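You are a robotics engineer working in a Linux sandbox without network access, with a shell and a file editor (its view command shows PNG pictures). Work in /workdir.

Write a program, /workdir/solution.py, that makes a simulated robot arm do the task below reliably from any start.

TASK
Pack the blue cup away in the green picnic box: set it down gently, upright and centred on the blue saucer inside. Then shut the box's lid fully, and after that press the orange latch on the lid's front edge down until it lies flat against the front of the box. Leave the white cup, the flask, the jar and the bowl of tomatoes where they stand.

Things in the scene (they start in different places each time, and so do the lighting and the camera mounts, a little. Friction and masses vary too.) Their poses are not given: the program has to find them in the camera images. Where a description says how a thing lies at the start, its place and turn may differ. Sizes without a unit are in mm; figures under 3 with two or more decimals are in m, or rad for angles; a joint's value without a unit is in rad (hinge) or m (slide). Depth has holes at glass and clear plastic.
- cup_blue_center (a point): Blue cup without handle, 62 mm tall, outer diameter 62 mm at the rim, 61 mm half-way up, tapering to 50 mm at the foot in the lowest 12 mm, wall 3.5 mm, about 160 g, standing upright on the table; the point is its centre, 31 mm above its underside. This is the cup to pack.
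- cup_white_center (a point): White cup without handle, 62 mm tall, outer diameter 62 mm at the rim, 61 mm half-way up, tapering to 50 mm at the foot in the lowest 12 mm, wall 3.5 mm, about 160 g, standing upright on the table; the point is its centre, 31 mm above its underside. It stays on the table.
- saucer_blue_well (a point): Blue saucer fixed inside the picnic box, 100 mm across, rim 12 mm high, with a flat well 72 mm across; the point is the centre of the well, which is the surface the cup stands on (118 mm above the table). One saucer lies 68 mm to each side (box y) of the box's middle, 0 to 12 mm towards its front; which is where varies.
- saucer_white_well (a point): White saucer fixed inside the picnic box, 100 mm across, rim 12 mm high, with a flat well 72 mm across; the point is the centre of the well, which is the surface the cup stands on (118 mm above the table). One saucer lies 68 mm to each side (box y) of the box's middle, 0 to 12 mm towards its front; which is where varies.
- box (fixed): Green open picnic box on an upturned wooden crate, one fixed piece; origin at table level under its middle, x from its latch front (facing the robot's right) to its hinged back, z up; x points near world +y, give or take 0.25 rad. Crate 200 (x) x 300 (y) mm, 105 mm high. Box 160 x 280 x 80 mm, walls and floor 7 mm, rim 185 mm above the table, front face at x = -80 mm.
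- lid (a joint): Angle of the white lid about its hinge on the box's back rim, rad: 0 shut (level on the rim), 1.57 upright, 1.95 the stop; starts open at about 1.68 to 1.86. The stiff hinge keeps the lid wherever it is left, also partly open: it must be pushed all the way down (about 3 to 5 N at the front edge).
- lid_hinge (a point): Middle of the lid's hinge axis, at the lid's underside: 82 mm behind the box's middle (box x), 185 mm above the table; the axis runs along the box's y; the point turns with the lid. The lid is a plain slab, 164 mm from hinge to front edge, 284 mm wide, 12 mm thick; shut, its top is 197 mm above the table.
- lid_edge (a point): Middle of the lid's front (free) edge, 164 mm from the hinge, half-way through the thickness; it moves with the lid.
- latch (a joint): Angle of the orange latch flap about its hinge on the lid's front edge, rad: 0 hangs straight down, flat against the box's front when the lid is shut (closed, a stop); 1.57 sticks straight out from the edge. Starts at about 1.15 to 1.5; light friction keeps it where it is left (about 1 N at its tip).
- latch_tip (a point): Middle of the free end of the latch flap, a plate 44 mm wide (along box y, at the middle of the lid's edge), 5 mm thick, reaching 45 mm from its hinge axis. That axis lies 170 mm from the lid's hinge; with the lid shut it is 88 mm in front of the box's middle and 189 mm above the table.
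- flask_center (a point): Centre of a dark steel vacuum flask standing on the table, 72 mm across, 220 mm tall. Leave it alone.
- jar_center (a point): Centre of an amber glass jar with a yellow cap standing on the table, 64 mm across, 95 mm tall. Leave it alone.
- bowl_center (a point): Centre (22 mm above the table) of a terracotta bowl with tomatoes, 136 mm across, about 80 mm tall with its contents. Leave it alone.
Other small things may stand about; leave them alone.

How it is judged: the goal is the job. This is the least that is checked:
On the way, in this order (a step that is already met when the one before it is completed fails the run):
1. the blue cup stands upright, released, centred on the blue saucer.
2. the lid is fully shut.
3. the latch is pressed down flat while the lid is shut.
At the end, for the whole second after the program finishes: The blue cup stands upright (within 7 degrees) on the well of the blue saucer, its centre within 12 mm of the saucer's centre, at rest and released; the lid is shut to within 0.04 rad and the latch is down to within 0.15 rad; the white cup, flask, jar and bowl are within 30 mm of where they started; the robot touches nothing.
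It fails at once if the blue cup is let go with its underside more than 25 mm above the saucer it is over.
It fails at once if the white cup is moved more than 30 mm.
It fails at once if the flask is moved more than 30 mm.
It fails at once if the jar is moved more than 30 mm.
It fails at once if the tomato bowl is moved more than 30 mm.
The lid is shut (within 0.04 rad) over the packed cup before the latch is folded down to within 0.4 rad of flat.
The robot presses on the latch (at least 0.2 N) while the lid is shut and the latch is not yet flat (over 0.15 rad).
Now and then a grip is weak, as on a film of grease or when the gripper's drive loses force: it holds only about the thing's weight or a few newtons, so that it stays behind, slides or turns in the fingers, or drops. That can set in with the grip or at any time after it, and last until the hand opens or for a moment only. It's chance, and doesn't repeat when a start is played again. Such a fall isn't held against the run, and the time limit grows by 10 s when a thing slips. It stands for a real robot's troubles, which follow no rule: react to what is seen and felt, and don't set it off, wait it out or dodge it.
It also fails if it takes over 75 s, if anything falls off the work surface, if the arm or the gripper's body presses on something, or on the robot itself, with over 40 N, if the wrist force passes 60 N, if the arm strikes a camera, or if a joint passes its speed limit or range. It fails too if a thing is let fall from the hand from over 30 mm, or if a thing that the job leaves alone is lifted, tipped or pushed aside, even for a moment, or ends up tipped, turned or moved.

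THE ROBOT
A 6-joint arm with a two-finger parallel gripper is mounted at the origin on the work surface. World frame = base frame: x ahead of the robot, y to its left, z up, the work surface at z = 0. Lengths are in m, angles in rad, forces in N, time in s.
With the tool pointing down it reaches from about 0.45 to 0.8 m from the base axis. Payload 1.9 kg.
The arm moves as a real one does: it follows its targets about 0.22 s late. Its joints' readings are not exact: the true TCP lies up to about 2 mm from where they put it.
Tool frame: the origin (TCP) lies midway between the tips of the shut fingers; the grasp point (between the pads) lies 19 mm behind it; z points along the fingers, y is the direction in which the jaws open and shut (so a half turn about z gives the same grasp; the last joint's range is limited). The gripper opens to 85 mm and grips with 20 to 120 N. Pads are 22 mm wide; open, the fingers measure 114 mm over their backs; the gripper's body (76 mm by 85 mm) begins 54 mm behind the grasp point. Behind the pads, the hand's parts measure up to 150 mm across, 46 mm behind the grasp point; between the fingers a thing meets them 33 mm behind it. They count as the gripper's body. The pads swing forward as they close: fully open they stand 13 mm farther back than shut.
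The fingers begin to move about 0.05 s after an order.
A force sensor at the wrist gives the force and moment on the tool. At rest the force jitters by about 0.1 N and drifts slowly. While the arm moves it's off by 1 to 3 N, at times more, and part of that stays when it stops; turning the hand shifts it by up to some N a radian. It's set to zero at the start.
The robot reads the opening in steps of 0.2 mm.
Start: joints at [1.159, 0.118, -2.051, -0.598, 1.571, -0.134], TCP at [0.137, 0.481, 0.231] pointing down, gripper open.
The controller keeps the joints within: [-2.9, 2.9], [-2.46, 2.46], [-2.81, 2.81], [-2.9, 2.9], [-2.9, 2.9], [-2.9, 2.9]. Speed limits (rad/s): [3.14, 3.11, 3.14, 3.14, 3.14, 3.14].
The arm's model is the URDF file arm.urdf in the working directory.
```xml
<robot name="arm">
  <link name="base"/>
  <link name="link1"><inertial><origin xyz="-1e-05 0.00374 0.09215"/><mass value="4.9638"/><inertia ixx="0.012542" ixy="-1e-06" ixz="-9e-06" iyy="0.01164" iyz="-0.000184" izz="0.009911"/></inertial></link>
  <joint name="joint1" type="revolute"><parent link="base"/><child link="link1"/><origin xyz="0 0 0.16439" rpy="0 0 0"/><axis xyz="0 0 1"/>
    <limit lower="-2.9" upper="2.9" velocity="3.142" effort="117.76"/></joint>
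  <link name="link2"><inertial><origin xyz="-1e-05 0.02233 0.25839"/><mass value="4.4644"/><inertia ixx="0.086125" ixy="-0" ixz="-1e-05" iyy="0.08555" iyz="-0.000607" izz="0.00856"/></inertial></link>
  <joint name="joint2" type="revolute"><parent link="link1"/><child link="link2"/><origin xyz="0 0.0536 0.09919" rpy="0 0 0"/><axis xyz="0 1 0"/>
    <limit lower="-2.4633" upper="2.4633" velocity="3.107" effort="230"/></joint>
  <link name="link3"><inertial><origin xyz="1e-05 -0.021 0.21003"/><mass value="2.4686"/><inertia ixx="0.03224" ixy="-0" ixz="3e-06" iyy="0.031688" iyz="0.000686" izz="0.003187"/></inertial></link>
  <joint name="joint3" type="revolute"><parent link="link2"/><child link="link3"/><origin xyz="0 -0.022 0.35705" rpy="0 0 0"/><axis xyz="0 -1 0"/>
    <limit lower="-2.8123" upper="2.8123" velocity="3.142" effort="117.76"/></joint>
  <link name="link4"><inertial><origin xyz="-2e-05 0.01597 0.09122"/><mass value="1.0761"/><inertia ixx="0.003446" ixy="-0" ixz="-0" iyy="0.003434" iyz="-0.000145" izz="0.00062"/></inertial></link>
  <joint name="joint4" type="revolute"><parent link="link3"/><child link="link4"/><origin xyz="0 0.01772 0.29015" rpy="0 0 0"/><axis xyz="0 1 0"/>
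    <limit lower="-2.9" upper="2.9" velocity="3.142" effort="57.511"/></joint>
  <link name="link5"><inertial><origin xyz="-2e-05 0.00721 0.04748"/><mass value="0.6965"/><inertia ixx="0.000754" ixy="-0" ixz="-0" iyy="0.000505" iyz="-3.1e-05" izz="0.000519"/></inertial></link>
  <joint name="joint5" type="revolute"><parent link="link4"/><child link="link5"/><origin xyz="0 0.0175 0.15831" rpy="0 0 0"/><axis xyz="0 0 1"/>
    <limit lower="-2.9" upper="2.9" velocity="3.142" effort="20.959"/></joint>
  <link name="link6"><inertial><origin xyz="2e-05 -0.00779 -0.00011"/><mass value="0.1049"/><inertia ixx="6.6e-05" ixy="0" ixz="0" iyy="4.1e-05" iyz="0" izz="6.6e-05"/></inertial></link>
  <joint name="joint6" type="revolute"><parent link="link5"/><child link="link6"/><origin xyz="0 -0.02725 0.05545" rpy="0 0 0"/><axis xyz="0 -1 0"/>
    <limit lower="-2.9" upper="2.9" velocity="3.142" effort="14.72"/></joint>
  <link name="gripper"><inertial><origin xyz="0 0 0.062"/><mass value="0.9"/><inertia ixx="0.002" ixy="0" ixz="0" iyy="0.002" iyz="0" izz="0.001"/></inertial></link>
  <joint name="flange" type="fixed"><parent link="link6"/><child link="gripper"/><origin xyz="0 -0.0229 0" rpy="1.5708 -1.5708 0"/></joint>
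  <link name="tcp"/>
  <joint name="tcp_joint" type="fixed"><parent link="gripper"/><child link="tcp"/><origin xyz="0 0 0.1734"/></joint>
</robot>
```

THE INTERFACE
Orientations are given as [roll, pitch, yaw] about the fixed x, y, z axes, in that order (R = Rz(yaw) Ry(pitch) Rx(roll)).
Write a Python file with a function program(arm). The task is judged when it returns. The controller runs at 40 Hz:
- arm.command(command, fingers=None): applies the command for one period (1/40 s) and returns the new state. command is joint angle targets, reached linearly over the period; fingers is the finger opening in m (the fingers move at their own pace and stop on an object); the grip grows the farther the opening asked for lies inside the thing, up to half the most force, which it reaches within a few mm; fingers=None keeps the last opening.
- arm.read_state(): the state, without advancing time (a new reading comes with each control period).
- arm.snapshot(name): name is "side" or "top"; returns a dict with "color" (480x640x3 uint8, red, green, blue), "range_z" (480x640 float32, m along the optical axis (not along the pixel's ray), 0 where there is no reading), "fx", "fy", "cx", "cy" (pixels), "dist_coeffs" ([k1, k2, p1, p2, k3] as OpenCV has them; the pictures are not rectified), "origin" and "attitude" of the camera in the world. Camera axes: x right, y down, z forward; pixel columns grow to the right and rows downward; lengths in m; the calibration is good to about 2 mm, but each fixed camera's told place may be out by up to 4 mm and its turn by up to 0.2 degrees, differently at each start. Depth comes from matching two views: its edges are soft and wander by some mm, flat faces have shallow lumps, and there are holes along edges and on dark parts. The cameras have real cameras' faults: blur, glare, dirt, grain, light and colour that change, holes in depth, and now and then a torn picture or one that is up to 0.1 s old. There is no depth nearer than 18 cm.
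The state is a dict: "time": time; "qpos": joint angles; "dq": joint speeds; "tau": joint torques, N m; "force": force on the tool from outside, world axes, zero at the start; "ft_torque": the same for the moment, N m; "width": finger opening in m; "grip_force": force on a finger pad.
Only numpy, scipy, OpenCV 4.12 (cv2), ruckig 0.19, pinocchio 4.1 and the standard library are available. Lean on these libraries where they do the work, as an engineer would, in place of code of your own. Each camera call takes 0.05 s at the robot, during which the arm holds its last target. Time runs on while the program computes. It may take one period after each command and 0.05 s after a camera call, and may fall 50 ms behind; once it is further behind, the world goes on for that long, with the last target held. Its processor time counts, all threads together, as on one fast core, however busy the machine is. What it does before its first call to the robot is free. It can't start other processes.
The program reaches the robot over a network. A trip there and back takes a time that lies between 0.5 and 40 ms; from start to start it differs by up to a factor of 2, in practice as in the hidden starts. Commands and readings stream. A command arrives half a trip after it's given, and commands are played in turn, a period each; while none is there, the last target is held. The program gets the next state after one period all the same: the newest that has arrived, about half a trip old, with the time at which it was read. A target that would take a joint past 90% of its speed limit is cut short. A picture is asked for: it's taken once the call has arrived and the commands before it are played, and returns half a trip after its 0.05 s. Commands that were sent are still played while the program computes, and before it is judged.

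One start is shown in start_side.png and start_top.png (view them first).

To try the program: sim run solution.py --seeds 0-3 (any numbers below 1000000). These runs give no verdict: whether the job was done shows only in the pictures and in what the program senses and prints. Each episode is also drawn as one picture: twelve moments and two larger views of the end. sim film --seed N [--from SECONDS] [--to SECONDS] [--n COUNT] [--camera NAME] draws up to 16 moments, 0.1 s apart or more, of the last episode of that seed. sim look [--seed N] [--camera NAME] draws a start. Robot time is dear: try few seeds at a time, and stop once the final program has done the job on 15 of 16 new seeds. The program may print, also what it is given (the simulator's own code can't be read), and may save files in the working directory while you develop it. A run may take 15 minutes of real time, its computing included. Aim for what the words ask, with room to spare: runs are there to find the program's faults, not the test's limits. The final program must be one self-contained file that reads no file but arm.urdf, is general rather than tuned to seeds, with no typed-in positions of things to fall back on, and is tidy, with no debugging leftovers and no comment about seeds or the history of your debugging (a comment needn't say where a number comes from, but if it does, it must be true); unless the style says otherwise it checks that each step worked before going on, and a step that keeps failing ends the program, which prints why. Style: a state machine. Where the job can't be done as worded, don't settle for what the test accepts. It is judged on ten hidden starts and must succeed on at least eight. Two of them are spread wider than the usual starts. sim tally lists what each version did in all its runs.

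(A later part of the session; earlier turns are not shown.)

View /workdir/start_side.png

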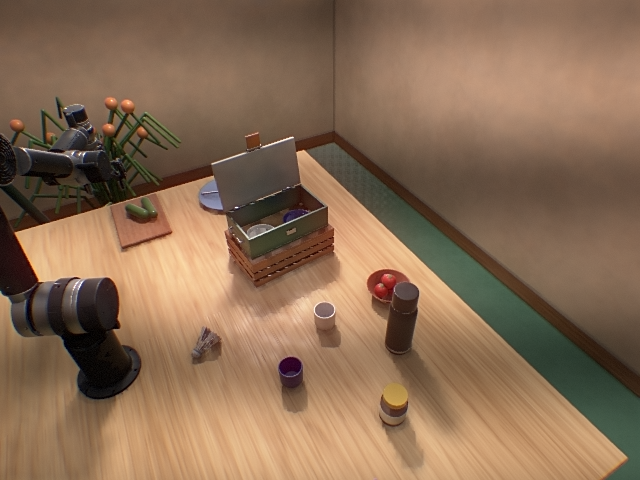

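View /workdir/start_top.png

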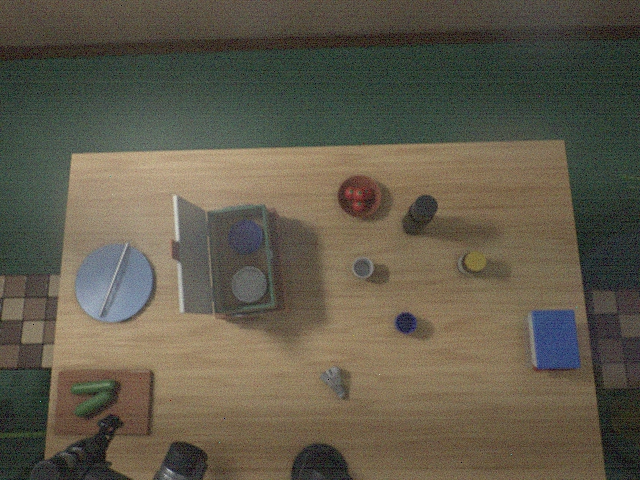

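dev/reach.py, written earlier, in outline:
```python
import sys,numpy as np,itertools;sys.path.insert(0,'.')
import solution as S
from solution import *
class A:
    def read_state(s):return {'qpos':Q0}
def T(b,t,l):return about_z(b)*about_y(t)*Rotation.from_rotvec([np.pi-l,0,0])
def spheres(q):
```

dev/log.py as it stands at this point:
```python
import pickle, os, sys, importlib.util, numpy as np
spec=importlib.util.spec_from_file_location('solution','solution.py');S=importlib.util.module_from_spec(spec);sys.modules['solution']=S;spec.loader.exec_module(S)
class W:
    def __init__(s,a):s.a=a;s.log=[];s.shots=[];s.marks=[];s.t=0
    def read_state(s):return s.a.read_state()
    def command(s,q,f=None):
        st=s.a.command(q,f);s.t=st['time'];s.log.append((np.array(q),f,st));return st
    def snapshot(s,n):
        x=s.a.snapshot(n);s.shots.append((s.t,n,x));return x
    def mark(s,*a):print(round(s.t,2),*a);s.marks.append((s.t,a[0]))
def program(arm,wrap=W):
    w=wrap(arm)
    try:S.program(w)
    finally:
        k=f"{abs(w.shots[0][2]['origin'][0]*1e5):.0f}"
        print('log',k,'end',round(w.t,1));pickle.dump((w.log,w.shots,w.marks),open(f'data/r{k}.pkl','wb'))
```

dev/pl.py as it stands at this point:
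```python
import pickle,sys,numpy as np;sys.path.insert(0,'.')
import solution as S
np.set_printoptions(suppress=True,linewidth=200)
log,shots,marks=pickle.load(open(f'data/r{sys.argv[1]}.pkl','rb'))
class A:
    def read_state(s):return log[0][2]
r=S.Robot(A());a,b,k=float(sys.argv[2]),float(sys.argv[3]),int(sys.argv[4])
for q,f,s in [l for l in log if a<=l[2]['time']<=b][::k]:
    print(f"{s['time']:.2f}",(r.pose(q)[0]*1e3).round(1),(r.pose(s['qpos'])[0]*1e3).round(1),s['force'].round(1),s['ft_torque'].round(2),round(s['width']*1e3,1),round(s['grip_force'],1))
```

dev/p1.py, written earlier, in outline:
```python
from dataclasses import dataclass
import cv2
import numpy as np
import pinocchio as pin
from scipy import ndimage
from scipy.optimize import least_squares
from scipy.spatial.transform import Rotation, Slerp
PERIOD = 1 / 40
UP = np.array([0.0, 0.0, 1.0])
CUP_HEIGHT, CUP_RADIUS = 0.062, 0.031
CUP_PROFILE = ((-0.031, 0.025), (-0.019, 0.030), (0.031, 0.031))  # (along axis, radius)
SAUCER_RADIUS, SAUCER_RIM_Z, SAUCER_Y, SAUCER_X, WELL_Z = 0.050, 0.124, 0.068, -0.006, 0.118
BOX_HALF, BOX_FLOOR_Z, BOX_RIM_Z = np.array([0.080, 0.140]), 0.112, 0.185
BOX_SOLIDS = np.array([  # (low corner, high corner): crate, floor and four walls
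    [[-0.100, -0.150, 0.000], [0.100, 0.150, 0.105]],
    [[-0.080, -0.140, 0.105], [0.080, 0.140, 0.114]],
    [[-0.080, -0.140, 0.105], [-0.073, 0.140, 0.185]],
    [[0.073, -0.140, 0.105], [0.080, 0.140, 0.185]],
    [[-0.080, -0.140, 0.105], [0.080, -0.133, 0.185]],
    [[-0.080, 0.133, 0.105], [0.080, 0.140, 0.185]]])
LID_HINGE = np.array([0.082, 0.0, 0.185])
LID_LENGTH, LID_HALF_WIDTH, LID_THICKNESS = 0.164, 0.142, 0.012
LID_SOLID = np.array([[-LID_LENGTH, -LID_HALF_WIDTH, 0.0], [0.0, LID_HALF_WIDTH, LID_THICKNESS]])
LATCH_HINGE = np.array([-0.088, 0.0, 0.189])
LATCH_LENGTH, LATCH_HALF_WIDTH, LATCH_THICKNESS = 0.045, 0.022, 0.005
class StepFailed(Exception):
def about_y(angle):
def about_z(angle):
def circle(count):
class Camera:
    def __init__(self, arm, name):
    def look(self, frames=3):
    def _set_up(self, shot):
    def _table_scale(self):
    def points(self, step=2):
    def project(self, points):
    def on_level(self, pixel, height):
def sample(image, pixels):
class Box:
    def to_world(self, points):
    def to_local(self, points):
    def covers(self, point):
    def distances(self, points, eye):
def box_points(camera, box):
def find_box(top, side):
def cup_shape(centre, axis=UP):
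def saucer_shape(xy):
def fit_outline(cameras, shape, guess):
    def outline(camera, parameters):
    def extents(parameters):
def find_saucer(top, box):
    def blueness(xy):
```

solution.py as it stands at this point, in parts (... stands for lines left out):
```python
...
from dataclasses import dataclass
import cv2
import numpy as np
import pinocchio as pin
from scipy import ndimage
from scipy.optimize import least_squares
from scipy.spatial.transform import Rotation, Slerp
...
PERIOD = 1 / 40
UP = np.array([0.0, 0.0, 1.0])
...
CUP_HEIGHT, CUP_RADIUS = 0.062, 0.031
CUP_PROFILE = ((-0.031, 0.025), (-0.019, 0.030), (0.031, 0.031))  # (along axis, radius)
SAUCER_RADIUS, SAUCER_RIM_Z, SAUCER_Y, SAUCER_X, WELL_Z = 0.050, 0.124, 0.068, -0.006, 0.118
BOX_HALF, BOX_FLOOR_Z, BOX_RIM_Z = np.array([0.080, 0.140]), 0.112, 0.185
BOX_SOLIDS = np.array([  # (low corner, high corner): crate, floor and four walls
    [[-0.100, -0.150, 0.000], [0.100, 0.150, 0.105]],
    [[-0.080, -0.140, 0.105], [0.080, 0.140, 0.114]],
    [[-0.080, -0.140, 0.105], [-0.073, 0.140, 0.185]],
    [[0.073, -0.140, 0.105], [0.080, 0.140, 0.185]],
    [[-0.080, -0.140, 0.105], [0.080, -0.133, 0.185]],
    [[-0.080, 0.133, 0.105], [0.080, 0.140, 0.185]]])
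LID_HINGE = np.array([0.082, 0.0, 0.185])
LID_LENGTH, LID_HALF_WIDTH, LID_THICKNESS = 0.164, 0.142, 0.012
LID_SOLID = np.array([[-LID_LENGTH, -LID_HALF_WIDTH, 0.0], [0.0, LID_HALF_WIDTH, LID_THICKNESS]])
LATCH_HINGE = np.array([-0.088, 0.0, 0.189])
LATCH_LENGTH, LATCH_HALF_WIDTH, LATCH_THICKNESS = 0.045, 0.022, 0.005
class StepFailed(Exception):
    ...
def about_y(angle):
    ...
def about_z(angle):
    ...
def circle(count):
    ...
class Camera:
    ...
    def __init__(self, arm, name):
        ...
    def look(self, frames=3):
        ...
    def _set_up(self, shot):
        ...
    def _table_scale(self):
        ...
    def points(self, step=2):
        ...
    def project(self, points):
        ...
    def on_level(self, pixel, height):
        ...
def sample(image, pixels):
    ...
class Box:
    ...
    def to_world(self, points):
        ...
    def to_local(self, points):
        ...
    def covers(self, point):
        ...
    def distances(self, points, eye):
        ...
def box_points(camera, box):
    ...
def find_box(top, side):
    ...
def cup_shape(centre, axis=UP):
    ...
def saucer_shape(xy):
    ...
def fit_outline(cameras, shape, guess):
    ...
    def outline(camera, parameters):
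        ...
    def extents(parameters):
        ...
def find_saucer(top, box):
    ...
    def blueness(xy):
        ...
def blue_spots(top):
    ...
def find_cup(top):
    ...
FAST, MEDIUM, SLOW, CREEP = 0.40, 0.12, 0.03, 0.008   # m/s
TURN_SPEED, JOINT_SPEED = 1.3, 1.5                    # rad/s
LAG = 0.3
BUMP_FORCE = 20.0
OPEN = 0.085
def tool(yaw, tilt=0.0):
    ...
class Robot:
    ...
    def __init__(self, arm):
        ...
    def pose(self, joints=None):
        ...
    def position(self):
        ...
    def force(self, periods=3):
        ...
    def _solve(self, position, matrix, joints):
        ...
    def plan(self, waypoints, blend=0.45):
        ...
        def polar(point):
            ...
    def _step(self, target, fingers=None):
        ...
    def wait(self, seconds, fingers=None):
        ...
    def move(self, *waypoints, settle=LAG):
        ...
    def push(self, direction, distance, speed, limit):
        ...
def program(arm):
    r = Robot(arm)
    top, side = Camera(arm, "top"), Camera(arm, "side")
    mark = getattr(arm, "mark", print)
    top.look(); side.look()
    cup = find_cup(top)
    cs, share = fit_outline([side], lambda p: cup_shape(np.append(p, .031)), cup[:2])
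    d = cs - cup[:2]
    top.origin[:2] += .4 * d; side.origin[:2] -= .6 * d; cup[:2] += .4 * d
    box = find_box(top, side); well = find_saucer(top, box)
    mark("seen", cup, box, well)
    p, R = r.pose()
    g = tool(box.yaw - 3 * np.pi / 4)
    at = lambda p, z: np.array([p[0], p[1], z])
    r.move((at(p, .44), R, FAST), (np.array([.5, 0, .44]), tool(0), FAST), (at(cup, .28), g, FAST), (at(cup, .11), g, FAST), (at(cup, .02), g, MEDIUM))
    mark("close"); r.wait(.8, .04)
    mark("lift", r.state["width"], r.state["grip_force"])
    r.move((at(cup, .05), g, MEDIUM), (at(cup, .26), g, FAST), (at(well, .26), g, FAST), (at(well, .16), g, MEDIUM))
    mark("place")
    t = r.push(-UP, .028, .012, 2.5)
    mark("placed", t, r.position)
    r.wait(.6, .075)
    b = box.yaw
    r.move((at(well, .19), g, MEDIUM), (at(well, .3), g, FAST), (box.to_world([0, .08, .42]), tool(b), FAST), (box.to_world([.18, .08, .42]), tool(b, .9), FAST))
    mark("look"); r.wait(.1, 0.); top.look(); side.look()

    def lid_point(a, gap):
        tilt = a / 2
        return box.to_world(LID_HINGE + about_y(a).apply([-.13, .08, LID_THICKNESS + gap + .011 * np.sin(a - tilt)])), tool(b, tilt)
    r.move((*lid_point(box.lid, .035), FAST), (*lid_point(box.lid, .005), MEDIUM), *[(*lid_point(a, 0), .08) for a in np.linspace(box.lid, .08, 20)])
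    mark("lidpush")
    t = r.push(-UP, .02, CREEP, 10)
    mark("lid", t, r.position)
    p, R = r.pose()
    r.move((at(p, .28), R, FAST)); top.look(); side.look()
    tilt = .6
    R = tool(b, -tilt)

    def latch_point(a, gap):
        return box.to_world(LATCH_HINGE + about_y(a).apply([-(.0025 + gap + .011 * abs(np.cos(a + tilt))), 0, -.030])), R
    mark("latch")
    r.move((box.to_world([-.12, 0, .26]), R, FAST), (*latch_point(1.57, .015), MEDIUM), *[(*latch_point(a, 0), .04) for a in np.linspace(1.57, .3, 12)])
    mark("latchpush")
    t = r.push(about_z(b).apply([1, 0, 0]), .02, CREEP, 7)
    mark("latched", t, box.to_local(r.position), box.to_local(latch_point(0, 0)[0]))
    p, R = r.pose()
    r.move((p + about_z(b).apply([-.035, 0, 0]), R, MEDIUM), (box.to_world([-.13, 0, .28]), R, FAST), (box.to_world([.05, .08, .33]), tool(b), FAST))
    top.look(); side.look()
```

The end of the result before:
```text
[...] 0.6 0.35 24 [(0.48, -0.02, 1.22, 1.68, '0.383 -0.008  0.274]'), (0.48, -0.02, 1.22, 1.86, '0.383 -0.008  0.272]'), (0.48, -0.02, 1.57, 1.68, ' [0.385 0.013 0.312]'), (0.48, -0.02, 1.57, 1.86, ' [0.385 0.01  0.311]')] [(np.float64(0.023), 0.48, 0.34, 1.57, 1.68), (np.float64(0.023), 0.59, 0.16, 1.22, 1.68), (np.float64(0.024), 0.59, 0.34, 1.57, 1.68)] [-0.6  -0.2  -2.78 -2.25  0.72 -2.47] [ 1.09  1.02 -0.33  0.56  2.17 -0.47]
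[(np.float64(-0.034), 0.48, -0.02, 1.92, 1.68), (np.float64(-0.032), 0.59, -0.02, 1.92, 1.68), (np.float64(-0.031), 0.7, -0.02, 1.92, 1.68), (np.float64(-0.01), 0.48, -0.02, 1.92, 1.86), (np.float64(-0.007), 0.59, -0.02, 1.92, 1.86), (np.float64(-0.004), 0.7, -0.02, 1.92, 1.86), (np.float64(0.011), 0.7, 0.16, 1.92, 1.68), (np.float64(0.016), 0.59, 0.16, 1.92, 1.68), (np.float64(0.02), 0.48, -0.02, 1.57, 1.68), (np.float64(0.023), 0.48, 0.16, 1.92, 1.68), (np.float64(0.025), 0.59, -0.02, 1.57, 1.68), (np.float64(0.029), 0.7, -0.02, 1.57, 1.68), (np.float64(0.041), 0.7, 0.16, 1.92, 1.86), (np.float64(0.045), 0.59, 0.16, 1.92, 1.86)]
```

```bash
cd /workdir; cat > dev/reach2.py <<'E'
import sys;sys.path.insert(0,'dev')
from reach import *
for mode in('box','rad'):
  res={};cl=[]
  for x,y,b,lid in itertools.product((.48,.55,.63,.70),(-.02,.16,.28,.34),(1.22,1.32,1.57,1.92),(1.86,)):
    box=Box(x,y,b,lid);ok=None
    for lean in(0,.25,.5,.7):
     r.target=Q0
     try:
      w=box.to_world([0,-.068,.25]);g=tool(b-2.36)
      r.target=r.plan([(np.array([.5,0,.3]),tool(0),1),(w,g,1)])[-1]
      az=np.arctan2(y+.1,x-.1)
      R=T(b,0,lean) if mode=='box' else Rotation.from_rotvec(lean*np.array([np.sin(az),-np.cos(az),0]))*T(b,0,0)
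      P=r.plan([(box.to_world([0,.11,.38]),R,.4),(box.to_world([.18,.11,.38]),R,.4)]);r.target=P[-1]
      c=min(lidclear(box,lid,q) for q in P[25::4])
      for a in np.linspace(lid,0,10):
        r.target=r.plan([(box.to_world(LID_HINGE+about_y(a).apply([-.135,.11,.02])),R,1)])[-1];c=min(c,lidclear(box,a,r.target))
      cl.append((round(float(c),3),x,y,b,lean));ok=lean;break
     except StepFailed as e:pass
    res.setdefault(ok,[]).append((x,y,b))
  print(mode,{k:(len(v),v if k is None else '') for k,v in res.items()},sorted(cl)[:5])
E
python3 dev/reach2.py
```

```text
box {0: (56, ''), 0.25: (3, ''), 0.5: (1, ''), 0.7: (1, ''), None: (3, [(0.7, 0.34, 1.32), (0.7, 0.34, 1.57), (0.7, 0.34, 1.92)])} [(0.029, 0.7, 0.34, 1.22, 0.7), (0.031, 0.7, 0.28, 1.22, 0.5), (0.038, 0.63, 0.34, 1.22, 0.25), (0.038, 0.63, 0.34, 1.32, 0.25), (0.038, 0.7, 0.28, 1.32, 0.25)]
rad {0: (56, ''), 0.25: (4, ''), 0.5: (1, ''), None: (3, [(0.7, 0.34, 1.32), (0.7, 0.34, 1.57), (0.7, 0.34, 1.92)])} [(0.035, 0.7, 0.34, 1.22, 0.5), (0.038, 0.63, 0.34, 1.22, 0.25), (0.038, 0.63, 0.34, 1.32, 0.25), (0.038, 0.7, 0.28, 1.22, 0.25), (0.038, 0.7, 0.28, 1.32, 0.25)]
```

```bash
cd /workdir; python3 - <<'E'
s=open('dev/p2.py').read()
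s=s.replace("(box.to_world([0, .08, .42]), tool(b), FAST), (box.to_world([.18, .08, .42]), tool(b, .9), FAST))","(box.to_world([0, .11, .38]), tool(b), FAST), (box.to_world([.18, .11, .38]), tool(b), FAST))")
s=s.replace("tilt = a / 2","tilt = 0").replace("[-.13, .08,","[-.135, .11,").replace("lid_point(box.lid, .005)","lid_point(box.lid, .012)").replace("0), .08) for a in np.linspace(box.lid,","0), .08) for a in np.linspace(box.lid-.1,").replace("r.push(-UP, .02, CREEP","r.push(-UP, .025, CREEP")
open('dev/p2.py','w').write(s)
E
cat dev/p1.py dev/p2.py > solution.py; sim run dev/log.py --seeds 2-4 --film
```

```text
seed 2: ran (32.45 s, 0.31 s of it while the program computed)
  peaks (forces smoothed over 0.04 s; joint_speed as a share of its limit): {'wrist_N': 25.92, 'joint_speed': 0.46}
  printed:
    0 seen [ 0.45508527 -0.22170134  0.031     ] Box(x=np.float64(0.6242720145913726), y=np.float64(0.17371232312270793), yaw=np.float64(1.3714526148089), lid=np.float64(1.708064510549484)) [0.55420824 0.18253928 0.118     ]
    5.43 close
    6.23 lift 0.059472 64.54348236322403
    9.71 place
    12.13 placed True [0.55514001 0.18272187 0.1388053 ]
    16.48 look
    21.15 lidpush
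    23.27 lid True [0.50656365 0.14495935 0.19730696]
    24.27 latch
    27.58 latchpush
    28.86 latched True [-1.02016193e-01  1.18822608e-05  1.62409274e-01] [-9.95786918e-02 -6.74035983e-18  1.59000000e-01]
    log 35729 end 30.7
seed 3: ran (33.63 s, 0.24 s of it while the program computed)
  peaks (forces smoothed over 0.04 s; joint_speed as a share of its limit): {'wrist_N': 28.53, 'joint_speed': 0.42}
  printed:
    0 seen [ 0.49948232 -0.38027786  0.031     ] Box(x=np.float64(0.5554879969220158), y=np.float64(0.18111923117994833), yaw=np.float64(1.6128757312707218), lid=np.float64(1.7522648333151287)) [0.48454933 0.16720355 0.118     ]
    5.71 close
    6.51 lift 0.060357 63.57813239112147
    10.33 place
    12.68 placed True [0.48551602 0.167441   0.13959467]
    17.03 look
    21.75 lidpush
    23.88 lid True [0.44813043 0.12497094 0.1971714 ]
    24.9 latch
    28.19 latchpush
    30.14 latched True [-9.61430019e-02 -1.09001030e-04  1.62900455e-01] [-9.95786918e-02 -2.09423907e-17  1.59000000e-01]
    log 37056 end 32.0
seed 4: ran (33.35 s, 0.23 s of it while the program computed)
  peaks (forces smoothed over 0.04 s; joint_speed as a share of its limit): {'wrist_N': 26.23, 'joint_speed': 0.42}
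  printed:
    0 seen [ 0.43441273 -0.37827042  0.031     ] Box(x=np.float64(0.6209106193836174), y=np.float64(0.08700255955483364), yaw=np.float64(1.3618744172051298), lid=np.float64(1.7637277892720074)) [0.68430438 0.06094596 0.118     ]
    5.73 close
    6.53 lift 0.061242 63.55110779841638
    10.23 place
    12.66 placed True [0.68531242 0.06092124 0.13917158]
    17.01 look
    21.73 lidpush
    23.85 lid True [0.50295772 0.059286   0.19725999]
    24.85 latch
    28.15 latchpush
    29.85 latched True [-9.80891809e-02 -9.34982279e-05  1.62786338e-01] [-9.95786918e-02 -5.05836194e-17  1.59000000e-01]
    log 34826 end 31.7
seed 2 drawn, picture: /workdir/pics/film_13_2.png
seed 3 drawn, picture: /workdir/pics/film_13_3.png
seed 4 drawn, picture: /workdir/pics/film_13_4.png
3 run
```

View /workdir/pics/film_13_2.png

```bash
cd /workdir; python3 dev/pl.py 35729 17 24 5; echo; python3 dev/pl.py 35729 25.5 29.5 4;echo; python3 dev/pl.py 37056 27 30.5 4
cat > dev/crops.py <<'E'
import pickle,sys,numpy as np,cv2;sys.path.insert(0,'.');sys.path.insert(0,'dev')
import p1 as S
class A:
    def __init__(s,shots):s.s=iter(shots)
    def snapshot(s,n):return next(s.s)[2]
rows=[]
for k in sys.argv[1:]:
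    log,shots,marks=pickle.load(open(f'data/r{k}.pkl','rb'));a=A(shots)
    top,side=S.Camera(a,'top'),S.Camera(a,'side');top.look();side.look();b=S.find_box(top,side);w=S.find_saucer(top,b)
    d0=[top.depth.copy(),side.depth.copy()]
    top.look();side.look();row=[]
    for c,d in zip((top,side),d0):
        m=c.project(w+[0,0,.04])[0].astype(int);sl=np.s_[m[1]-30:m[1]+30,m[0]-30:m[0]+30]
        cm=lambda x:cv2.applyColorMap(np.clip(np.nan_to_num(x)*255,0,255).astype(np.uint8),cv2.COLORMAP_TURBO)
        row+=[(c.colour[sl][...,::-1]*1.5).clip(0,255).astype(np.uint8),cm((c.blueness[sl]+.4)),cm((d-c.depth)[sl]/.08+.15)]
    top.look();side.look();top.look();side.look()
    for c in(top,side):
        m=c.project(b.to_world(S.LATCH_HINGE))[0].astype(int);row.append(c.colour[m[1]-30:m[1]+30,m[0]-30:m[0]+30,::-1].clip(0,255).astype(np.uint8))
    rows.append(cv2.resize(np.hstack(row),None,fx=4,fy=4,interpolation=cv2.INTER_CUBIC))
cv2.imwrite('dev/a.png',np.vstack(rows))
E
python3 dev/crops.py 35729 37056 34826
```

View /workdir/dev/a.png

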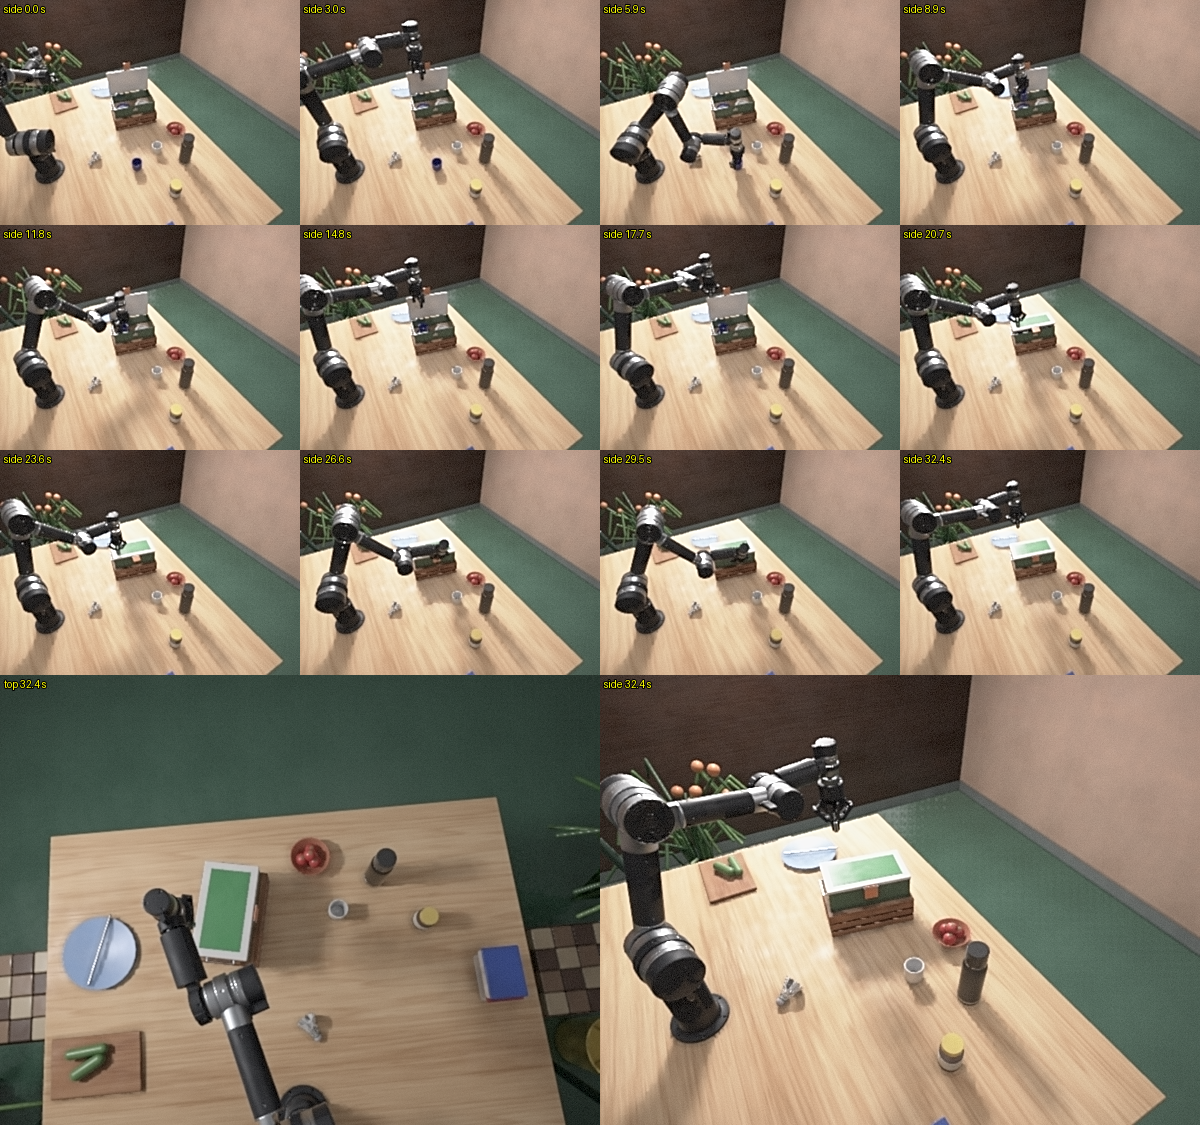

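```text
17.00 [552.1 371.9 380. ] [552.1 371.8 380.1] [ 0.  -0.4 -0.1] [-0.   -0.01  0.  ] 8.0 0.0
17.12 [552.  370.6 375.6] [552.1 371.9 380. ] [ 0.  -0.2 -0.3] [0.01 0.01 0.  ] 0.0 0.0
17.25 [551.4 363.6 352.8] [552.1 371.9 378.7] [ 0.1 -0.   0.9] [-0.    0.   -0.01] 0.0 0.0
17.38 [548.3 350.1 323.2] [551.4 370.9 364.4] [0.  1.7 1. ] [ 0.04 -0.01  0.01] 0.0 0.0
17.50 [545.  335.7 313.5] [549.1 362.6 340. ] [ 0.4  0.  -0.9] [ 0.02 -0.01  0.01] 0.0 0.0
17.62 [542.5 323.6 315. ] [545.3 349.5 320.3] [ 0.  -0.4 -0.3] [ 0.   -0.01 -0.01] 0.0 0.0
17.75 [540.4 313.5 316.9] [542.4 336.5 314.1] [-0.4 -0.4 -1.3] [-0.01 -0.01 -0.01] 0.0 0.0
17.88 [538.5 303.9 318.9] [540.5 325.  314.3] [-0.1  0.3 -0.2] [-0.    0.    0.01] 0.0 0.0
18.00 [536.5 294.2 320.5] [539.  313.7 316.7] [-1.6  2.1 -0.6] [ 0.4   0.25 -0.02] 0.0 1.0
18.12 [534.5 284.5 321.4] [537.2 302.9 318.7] [-1.3  2.8 -1.3] [ 0.45  0.24 -0.03] 0.0 1.1
18.25 [532.5 274.7 321.7] [535.7 292.3 320.3] [-0.9  3.2 -1.7] [ 0.59  0.24 -0.02] 0.0 1.3
18.38 [530.6 264.9 321.2] [533.9 282.  321.1] [-0.4  2.7 -1.8] [ 0.56  0.13 -0.02] 0.0 1.2
18.50 [528.6 255.2 320. ] [532.1 272.  321.4] [ 0.   3.4 -2.1] [ 0.53  0.03 -0.  ] 0.0 1.1
18.62 [526.7 245.6 318.1] [530.2 262.2 320.8] [ 0.1  2.4 -1.5] [ 0.5  -0.02 -0.01] 0.0 1.0
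18.75 [524.7 236.2 315.4] [528.3 252.5 319.4] [ 0.5  2.7 -1.3] [ 0.47 -0.05 -0.01] 0.0 1.0
18.88 [522.9 227.  312. ] [526.3 243.  317.3] [ 0.3  2.3 -1.4] [ 0.46 -0.06  0.  ] 0.0 0.9
19.00 [521.1 218.  308. ] [524.4 233.7 314.4] [ 0.4  2.4 -1.4] [ 0.43 -0.04 -0.  ] 0.0 0.8
19.12 [519.3 209.4 303.3] [522.6 224.5 310.8] [ 0.6  1.7 -0.4] [ 0.4  -0.04 -0.01] 0.0 0.7
19.25 [517.7 201.2 297.9] [520.8 215.7 306.6] [ 0.1  1.6 -0.2] [ 0.38 -0.04 -0.  ] 0.0 0.7
19.38 [516.1 193.3 292. ] [519.1 207.2 301.7] [ 0.1  2.1 -0.7] [ 0.35 -0.03 -0.01] 0.0 0.6
19.50 [514.6 185.9 285.5] [517.4 199.1 296.2] [ 0.4  1.5 -0.3] [ 0.31 -0.    0.01] 0.0 0.6
19.62 [513.2 179.  278.4] [515.8 191.3 290. ] [ 0.2  1.1 -0.4] [ 0.28 -0.01 -0.01] 0.0 0.5
19.75 [511.9 172.6 270.8] [514.4 184.1 283.4] [-0.2  1.4  0.3] [0.27 0.01 0.  ] 0.0 0.5
19.88 [510.7 166.8 262.8] [513.  177.3 276.1] [-0.3  1.4  0.3] [0.24 0.   0.  ] 0.0 0.4
20.00 [509.7 161.5 254.4] [511.7 171.1 268.8] [-0.   0.4  0.2] [ 0.19 -0.03 -0.  ] 0.0 0.4
20.12 [508.7 156.9 245.6] [510.6 165.5 262.2] [0.2 0.8 0.4] [ 0.18 -0.01 -0.01] 0.0 0.3
20.25 [507.9 152.9 236.5] [509.7 160.4 253.9] [ 0.1 -0.3  1.1] [-0.08  0.06 -0.02] 0.0 0.4
20.38 [507.3 149.6 227.1] [508.8 155.9 243.9] [ 0.2 -0.5  0.4] [-0.11  0.01 -0.01] 0.0 0.3
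20.50 [506.7 147.  217.7] [508.  152.1 234. ] [-0.1 -0.1  0.6] [-0.1  -0.01 -0.01] 0.0 0.3
20.62 [506.4 145.4 210.8] [507.3 149.1 224.5] [ 0.  -0.   0.2] [-0.07 -0.07  0.  ] 0.0 0.2
20.75 [506.2 145.  208.7] [506.6 146.9 216. ] [0.3 0.5 0.3] [ 0.01 -0.06 -0.  ] 0.0 0.2
20.88 [506.2 145.  208.6] [506.2 145.7 210.9] [0.1 0.  0.1] [ 0.05  0.01 -0.  ] 0.0 0.1
21.00 [506.2 145.  208.6] [506.2 145.3 209.4] [-0.1  0.2  0.3] [ 0.04  0.03 -0.  ] 0.0 0.1
21.12 [506.2 145.  208.6] [506.3 145.1 209.1] [-0.2  0.2  0.4] [0.04 0.03 0.  ] 0.0 0.1
21.25 [506.2 145.  208.6] [506.3 145.1 208.9] [-0.   0.4  0.2] [0.05 0.02 0.  ] 0.0 0.1
21.38 [506.3 145.  207.8] [506.3 145.  208.8] [0.1 0.6 0.2] [ 0.05 -0.    0.  ] 0.0 0.1
21.50 [506.3 145.  206.8] [506.3 145.  208.4] [0.1 0.1 0.4] [-0.02  0.01 -0.  ] 0.0 0.1
21.62 [506.3 145.  205.8] [506.3 144.9 207.5] [-0.1 -0.2  0.4] [-0.06  0.   -0.01] 0.0 0.2
21.75 [506.3 145.  204.8] [506.3 144.9 206.5] [-0.2 -0.4  0.5] [-0.06  0.   -0.  ] 0.0 0.2
21.88 [506.3 145.  203.8] [506.3 144.9 205.5] [ 0.2 -0.8  0.6] [-0.06  0.02  0.01] 0.0 0.1
22.00 [506.3 145.  202.8] [506.3 144.9 204.5] [ 0.1 -0.6  0.5] [-0.07  0.02 -0.  ] 0.0 0.1
22.12 [506.3 145.  201.8] [506.3 144.9 203.5] [ 0.1 -0.4  0.6] [-0.06  0.02 -0.  ] 0.0 0.1
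22.25 [506.3 145.  200.8] [506.3 144.9 202.5] [-0.1 -0.5  0.5] [-0.06  0.02 -0.  ] 0.0 0.1
22.38 [506.3 145.  199.8] [506.3 144.9 201.6] [ 0.1 -0.6  0.4] [-0.05  0.    0.  ] 0.0 0.1
22.50 [506.3 145.  198.8] [506.3 144.9 200.6] [-0.2 -0.6  0.3] [-0.05  0.01 -0.01] 0.0 0.1
22.62 [506.3 145.  197.8] [506.3 144.9 199.6] [-0.  -0.7  0.4] [-0.05  0.01 -0.01] 0.0 0.1
22.75 [506.3 145.  196.8] [506.3 144.9 198.5] [-0.2 -0.5  0.4] [-0.05  0.01  0.01] 0.0 0.1
22.88 [506.3 145.  195.8] [506.3 144.9 197.5] [-0.2 -0.2  0.3] [-0.07  0.02  0.  ] 0.0 0.1
23.00 [506.5 144.9 197.3] [506.5 144.9 197.3] [-13.1  -4.1  14.7] [-0.78  2.55  0.01] 0.0 7.2
23.12 [506.5 144.9 197.3] [506.6 144.9 197.3] [-17.1  -5.1  19.4] [-0.99  3.36  0.03] 0.0 9.5
23.25 [506.5 144.9 197.3] [506.6 144.9 197.3] [-16.9  -5.1  19.2] [-1.    3.35  0.02] 0.0 9.5
23.38 [506.5 144.9 197.5] [506.6 144.9 197.3] [-16.9  -5.2  19.3] [-1.01  3.35  0.01] 0.0 9.5
23.50 [506.9 145.  206. ] [506.6 144.9 197.3] [-17.2  -5.1  19.4] [-1.    3.35  0.02] 0.0 9.5
23.62 [507.8 145.1 237.1] [505.4 144.8 197.9] [ 0.1  0.  -0.7] [-0.    0.02  0.  ] 0.0 0.0
23.75 [506.9 145.  269.8] [504.9 144.7 212.1] [ 0.8  0.6 -0.8] [-0.01 -0.01  0.  ] 0.0 0.0
23.88 [506.5 144.9 279.7] [507.1 145.1 242.1] [ 0.1 -0.2  0.1] [ 0.   -0.02 -0.  ] 0.0 0.0
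24.00 [506.5 144.9 280. ] [507.7 145.2 264.8] [-0.2 -0.6  0.8] [-0.01  0.    0.  ] 0.0 0.0

25.51 [600.9  57.  237.3] [586.4  71.9 258.2] [ 0.  -1.4  0.7] [-0.39  0.01 -0.04] 0.0 0.0
25.61 [600.9  57.5 225.6] [594.9  62.2 250.2] [-0.  -0.7 -0.3] [-0.42  0.06 -0.01] 0.0 0.0
25.71 [601.   57.8 215.8] [600.2  58.  242.3] [ 0.1 -0.7  0.9] [-0.38  0.06 -0.03] 0.0 0.0
25.81 [600.9  58.  209.3] [601.5  57.1 231.6] [-0.1 -0.1 -0.1] [-0.4   0.08  0.  ] 0.0 0.0
25.91 [600.9  58.  204.9] [601.9  57.1 222. ] [ 0.2 -0.5 -0.5] [-0.4   0.08 -0.01] 0.0 0.0
26.01 [600.9  58.  200.9] [601.7  57.5 214.1] [ 0.1 -0.1 -0.1] [-0.39  0.09  0.02] 0.0 0.0
26.11 [600.9  57.8 196.9] [601.4  57.8 207.9] [-0.2 -0.6  0.1] [-0.39  0.09 -0.  ] 0.0 0.0
26.21 [600.8  57.6 193. ] [601.3  57.9 202.9] [-0.1 -0.   0.1] [-0.39  0.08  0.01] 0.0 0.0
26.31 [600.8  57.6 189. ] [601.1  58.  198.4] [-0.4 -0.2 -0.2] [-0.38  0.08 -0.  ] 0.0 0.0
26.41 [600.9  58.  185. ] [601.   57.7 194.1] [ 0.  -0.1  0.2] [-0.37  0.08 -0.01] 0.0 0.0
26.51 [601.1  58.9 181.2] [601.1  57.7 190.1] [-0.6  0.7  1.2] [-0.13  0.14  0.06] -0.0 0.5
26.61 [601.4  60.3 177.4] [601.3  57.7 186.1] [0.1 0.8 1.2] [-0.14  0.07  0.01] 0.0 0.5
26.71 [601.7  62.  173.9] [601.5  57.7 182.2] [-0.   0.4  1. ] [-0.15  0.07  0.01] 0.0 0.5
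26.81 [602.1  64.  170.4] [601.8  57.8 178.3] [-0.6 -0.2  1.8] [-0.2   0.08  0.01] 0.0 0.5
26.91 [602.6  66.3 167.3] [602.1  59.5 174.7] [ 0.1 -1.8  1.4] [-0.47  0.03 -0.07] 0.0 1.0
27.01 [603.   68.5 164.7] [602.5  61.9 171.3] [ 1.2 -1.7  0.9] [-0.54 -0.17 -0.2 ] 0.0 1.0
27.11 [603.3  69.7 163.4] [603.   64.8 168.3] [ 0.9 -1.1  2. ] [-0.29 -0.13 -0.14] 0.0 0.9
27.21 [603.3  70.  163.1] [603.   67.5 165.7] [ 0.8 -1.3  1.8] [-0.32 -0.05 -0.08] 0.0 0.9
27.31 [603.3  70.  163.1] [603.1  69.  164. ] [ 0.1 -1.2  2.1] [-0.35  0.01 -0.05] 0.0 0.8
27.41 [603.3  70.  163.1] [603.2  69.7 163.5] [-0.4 -1.3  2.1] [-0.35  0.06 -0.01] -0.0 0.8
27.51 [603.3  70.  163.1] [603.3  70.  163.3] [-0.9 -1.3  2.1] [-0.35  0.1   0.03] -0.0 0.8
27.61 [603.3  70.  163.1] [603.3  70.  163.3] [-0.9 -1.5  2.1] [-0.36  0.15  0.05] -0.0 0.8
27.71 [603.3  70.1 163.1] [603.3  70.  163.2] [-0.8 -1.4  2. ] [-0.34  0.13  0.06] -0.0 0.8
27.81 [603.5  70.8 163.1] [603.3  70.1 163.2] [-0.9 -1.7  2.1] [-0.33  0.16  0.07] -0.0 0.8
27.91 [603.7  71.6 163.1] [603.3  70.3 163.1] [-0.8 -1.7  2.1] [-0.44  0.13  0.03] -0.0 0.9
28.01 [603.8  72.4 163.1] [603.4  70.8 163. ] [ 0.1 -2.1  1. ] [-0.58  0.05 -0.06] -0.0 1.0
28.11 [604.   73.1 163.1] [603.5  71.4 162.9] [ 0.7 -2.5  0.4] [-0.76 -0.05 -0.16] 0.0 1.1
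28.21 [604.2  73.9 163.1] [603.6  72.1 162.7] [ 1.6 -3.  -0.5] [-0.88 -0.16 -0.25] 0.0 1.2
28.31 [604.3  74.7 163.1] [603.6  72.9 162.6] [ 1.5 -3.1 -1. ] [-0.93 -0.16 -0.26] 0.0 1.2
28.41 [604.5  75.5 163.1] [603.7  73.6 162.5] [ 1.3 -5.7 -0.3] [-1.29 -0.1  -0.28] 0.0 2.6
28.51 [604.7  76.3 163.1] [603.9  73.7 162.5] [-1.8 -8.4  1.3] [-1.46  0.33  0.03] 0.0 4.1
28.61 [604.   73.7 162.5] [604.   73.7 162.5] [ -5.  -10.9   3.3] [-1.67  0.8   0.35] -0.0 5.8
28.71 [604.   73.7 162.5] [604.1  73.7 162.5] [ -6.1 -10.8   4.3] [-1.5   0.95  0.47] -0.0 5.7
28.81 [604.   73.7 162.5] [604.1  73.7 162.4] [-5.8 -9.9  4.7] [-1.34  0.91  0.47] -0.0 5.3
28.91 [604.   73.7 162.5] [604.1  73.7 162.4] [-5.9 -9.4  4.9] [-1.25  0.89  0.47] -0.0 5.1
29.01 [603.9  73.3 162.5] [604.   73.7 162.4] [-5.8 -9.3  4.9] [-1.21  0.88  0.48] -0.0 5.0
29.11 [603.3  69.8 162.5] [604.   73.7 162.4] [-5.8 -9.2  5. ] [-1.21  0.87  0.48] -0.0 5.0
29.21 [601.7  61.4 162.5] [604.1  73.7 162.4] [-5.7 -8.3  4.9] [-1.11  0.85  0.46] -0.0 4.6
29.31 [599.7  50.8 164.5] [603.4  71.9 161.4] [ 0.1  0.7 -0.3] [-0.34  0.08 -0.  ] 0.0 0.0
29.41 [598.6  43.6 177.4] [601.4  64.8 160.7] [ 0.1  0.1 -0.4] [-0.4   0.05 -0.  ] 0.0 0.0

27.02 [560.5  63.2 185. ] [560.6  62.8 193.6] [-0.2 -0.1 -0.1] [-0.4  -0.02  0.  ] 0.0 0.0
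27.12 [560.4  64.1 181.2] [560.6  62.9 189.4] [ 0.1 -0.1 -0. ] [-0.38 -0.01 -0.  ] 0.0 0.0
27.22 [560.4  65.5 177.4] [560.6  62.9 185.4] [-0.  -0.1 -0.4] [-0.4  -0.01 -0.  ] 0.0 0.0
27.32 [560.3  67.3 173.9] [560.7  62.9 181.6] [-0.3  0.1 -0.1] [-0.4  -0.01  0.01] 0.0 0.0
27.42 [560.2  69.3 170.4] [560.8  63.3 178. ] [-0.1  0.3  0.9] [-0.23  0.04  0.02] 0.0 0.4
27.52 [560.1  71.6 167.3] [560.7  65.1 174.4] [ 0.2 -1.2 -0.4] [-0.54 -0.07 -0.03] 0.0 0.5
27.62 [560.   73.8 164.7] [560.5  67.5 170.8] [ 1.3 -2.8 -0.1] [-0.74 -0.11 -0.07] -0.0 0.8
27.72 [560.   75.1 163.4] [560.3  70.2 167.7] [ 1.2 -2.8  0.3] [-0.76 -0.19 -0.12] 0.0 0.9
27.82 [559.9  75.4 163.1] [560.1  72.8 165.3] [ 1.7 -2.   0.3] [-0.67 -0.27 -0.18] 0.0 0.8
27.92 [559.9  75.4 163.1] [560.1  74.4 164.1] [ 1.9 -1.4  0.2] [-0.58 -0.28 -0.19] 0.0 0.8
28.02 [559.9  75.4 163.1] [560.   75.1 163.6] [ 1.6 -1.6  0.5] [-0.54 -0.27 -0.18] 0.0 0.8
28.12 [559.9  75.4 163.1] [560.1  75.3 163.5] [ 1.3 -1.5  0.6] [-0.5  -0.25 -0.16] 0.0 0.8
28.22 [559.9  75.4 163.1] [560.1  75.4 163.4] [ 1.4 -1.1  1. ] [-0.46 -0.22 -0.15] 0.0 0.7
28.32 [559.9  75.5 163.1] [560.1  75.5 163.4] [ 1.4 -1.2  1.1] [-0.4  -0.21 -0.14] 0.0 0.7
28.42 [559.9  76.2 163.1] [560.   75.5 163.3] [ 1.4 -1.   1.3] [-0.38 -0.22 -0.16] 0.0 0.7
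28.52 [559.9  77.  163.1] [560.   75.8 163.3] [ 1.8 -1.2  0.8] [-0.49 -0.29 -0.2 ] 0.0 0.8
28.62 [559.9  77.8 163.1] [559.9  76.2 163. ] [ 1.6 -1.7 -0.2] [-0.66 -0.28 -0.19] 0.0 0.8
28.72 [559.9  78.6 163.1] [559.7  76.9 162.8] [ 1.3 -2.  -0.9] [-0.79 -0.24 -0.15] 0.0 0.9
28.82 [559.8  79.4 163.1] [559.6  77.6 162.7] [ 0.8 -2.1 -1.2] [-0.87 -0.16 -0.08] 0.0 0.9
28.92 [559.8  80.2 163.1] [559.5  78.4 162.7] [ 0.2 -2.5 -1.7] [-0.9  -0.08 -0.03] 0.0 0.9
29.02 [559.8  81.  163.1] [559.5  79.2 162.6] [ 0.2 -2.4 -1.6] [-0.94 -0.03 -0.  ] 0.0 0.9
29.12 [559.7  81.8 163.1] [559.5  80.  162.7] [-0.1 -2.6 -1.7] [-0.96  0.01  0.04] 0.0 1.0
29.22 [559.7  82.6 163.1] [559.6  80.9 162.8] [-0.2 -2.5 -1.9] [-0.99  0.01  0.03] 0.0 1.0
29.32 [559.7  83.4 163.1] [559.6  81.7 162.8] [-0.3 -2.7 -2. ] [-1.06  0.01  0.04] 0.0 1.2
29.42 [559.7  84.2 163.1] [559.6  82.5 162.9] [-0.1 -2.9 -2.2] [-1.1  -0.01  0.04] 0.0 1.3
29.52 [559.6  85.  163.1] [559.6  83.3 162.9] [-0.1 -3.  -2.7] [-1.12 -0.02  0.01] 0.0 1.3
29.62 [559.6  85.8 163.1] [559.6  84.1 162.9] [-0.1 -2.6 -2.8] [-1.15 -0.02  0.03] 0.0 1.3
29.72 [559.6  86.6 163.1] [559.5  84.9 162.9] [ 0.2 -5.4 -3.1] [-1.6  -0.03  0.03] 0.0 2.7
29.82 [559.5  87.4 163.1] [559.6  85.  162.9] [-1.2 -8.7 -2.6] [-2.05  0.19  0.2 ] -0.0 4.4
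29.92 [559.6  85.  162.9] [559.6  85.1 162.9] [ -2.2 -11.5  -2. ] [-2.41  0.35  0.33] -0.0 5.7
30.02 [559.6  85.  162.9] [559.6  85.1 162.9] [ -2.2 -11.7  -1.7] [-2.4   0.33  0.33] -0.0 5.7
30.12 [559.6  85.  162.9] [559.6  85.1 162.9] [ -2.1 -11.6  -1.8] [-2.4   0.32  0.34] -0.0 5.7
30.22 [559.6  84.9 162.9] [559.6  85.1 162.9] [ -2.3 -11.6  -1.9] [-2.4   0.34  0.33] -0.0 5.7
30.32 [559.7  84.  162.9] [559.6  85.  162.9] [ -2.3 -11.7  -1.7] [-2.39  0.33  0.35] -0.0 5.7
30.42 [560.   79.3 162.9] [559.6  85.1 162.9] [ -2.2 -11.5  -1.9] [-2.39  0.32  0.34] -0.0 5.7
```

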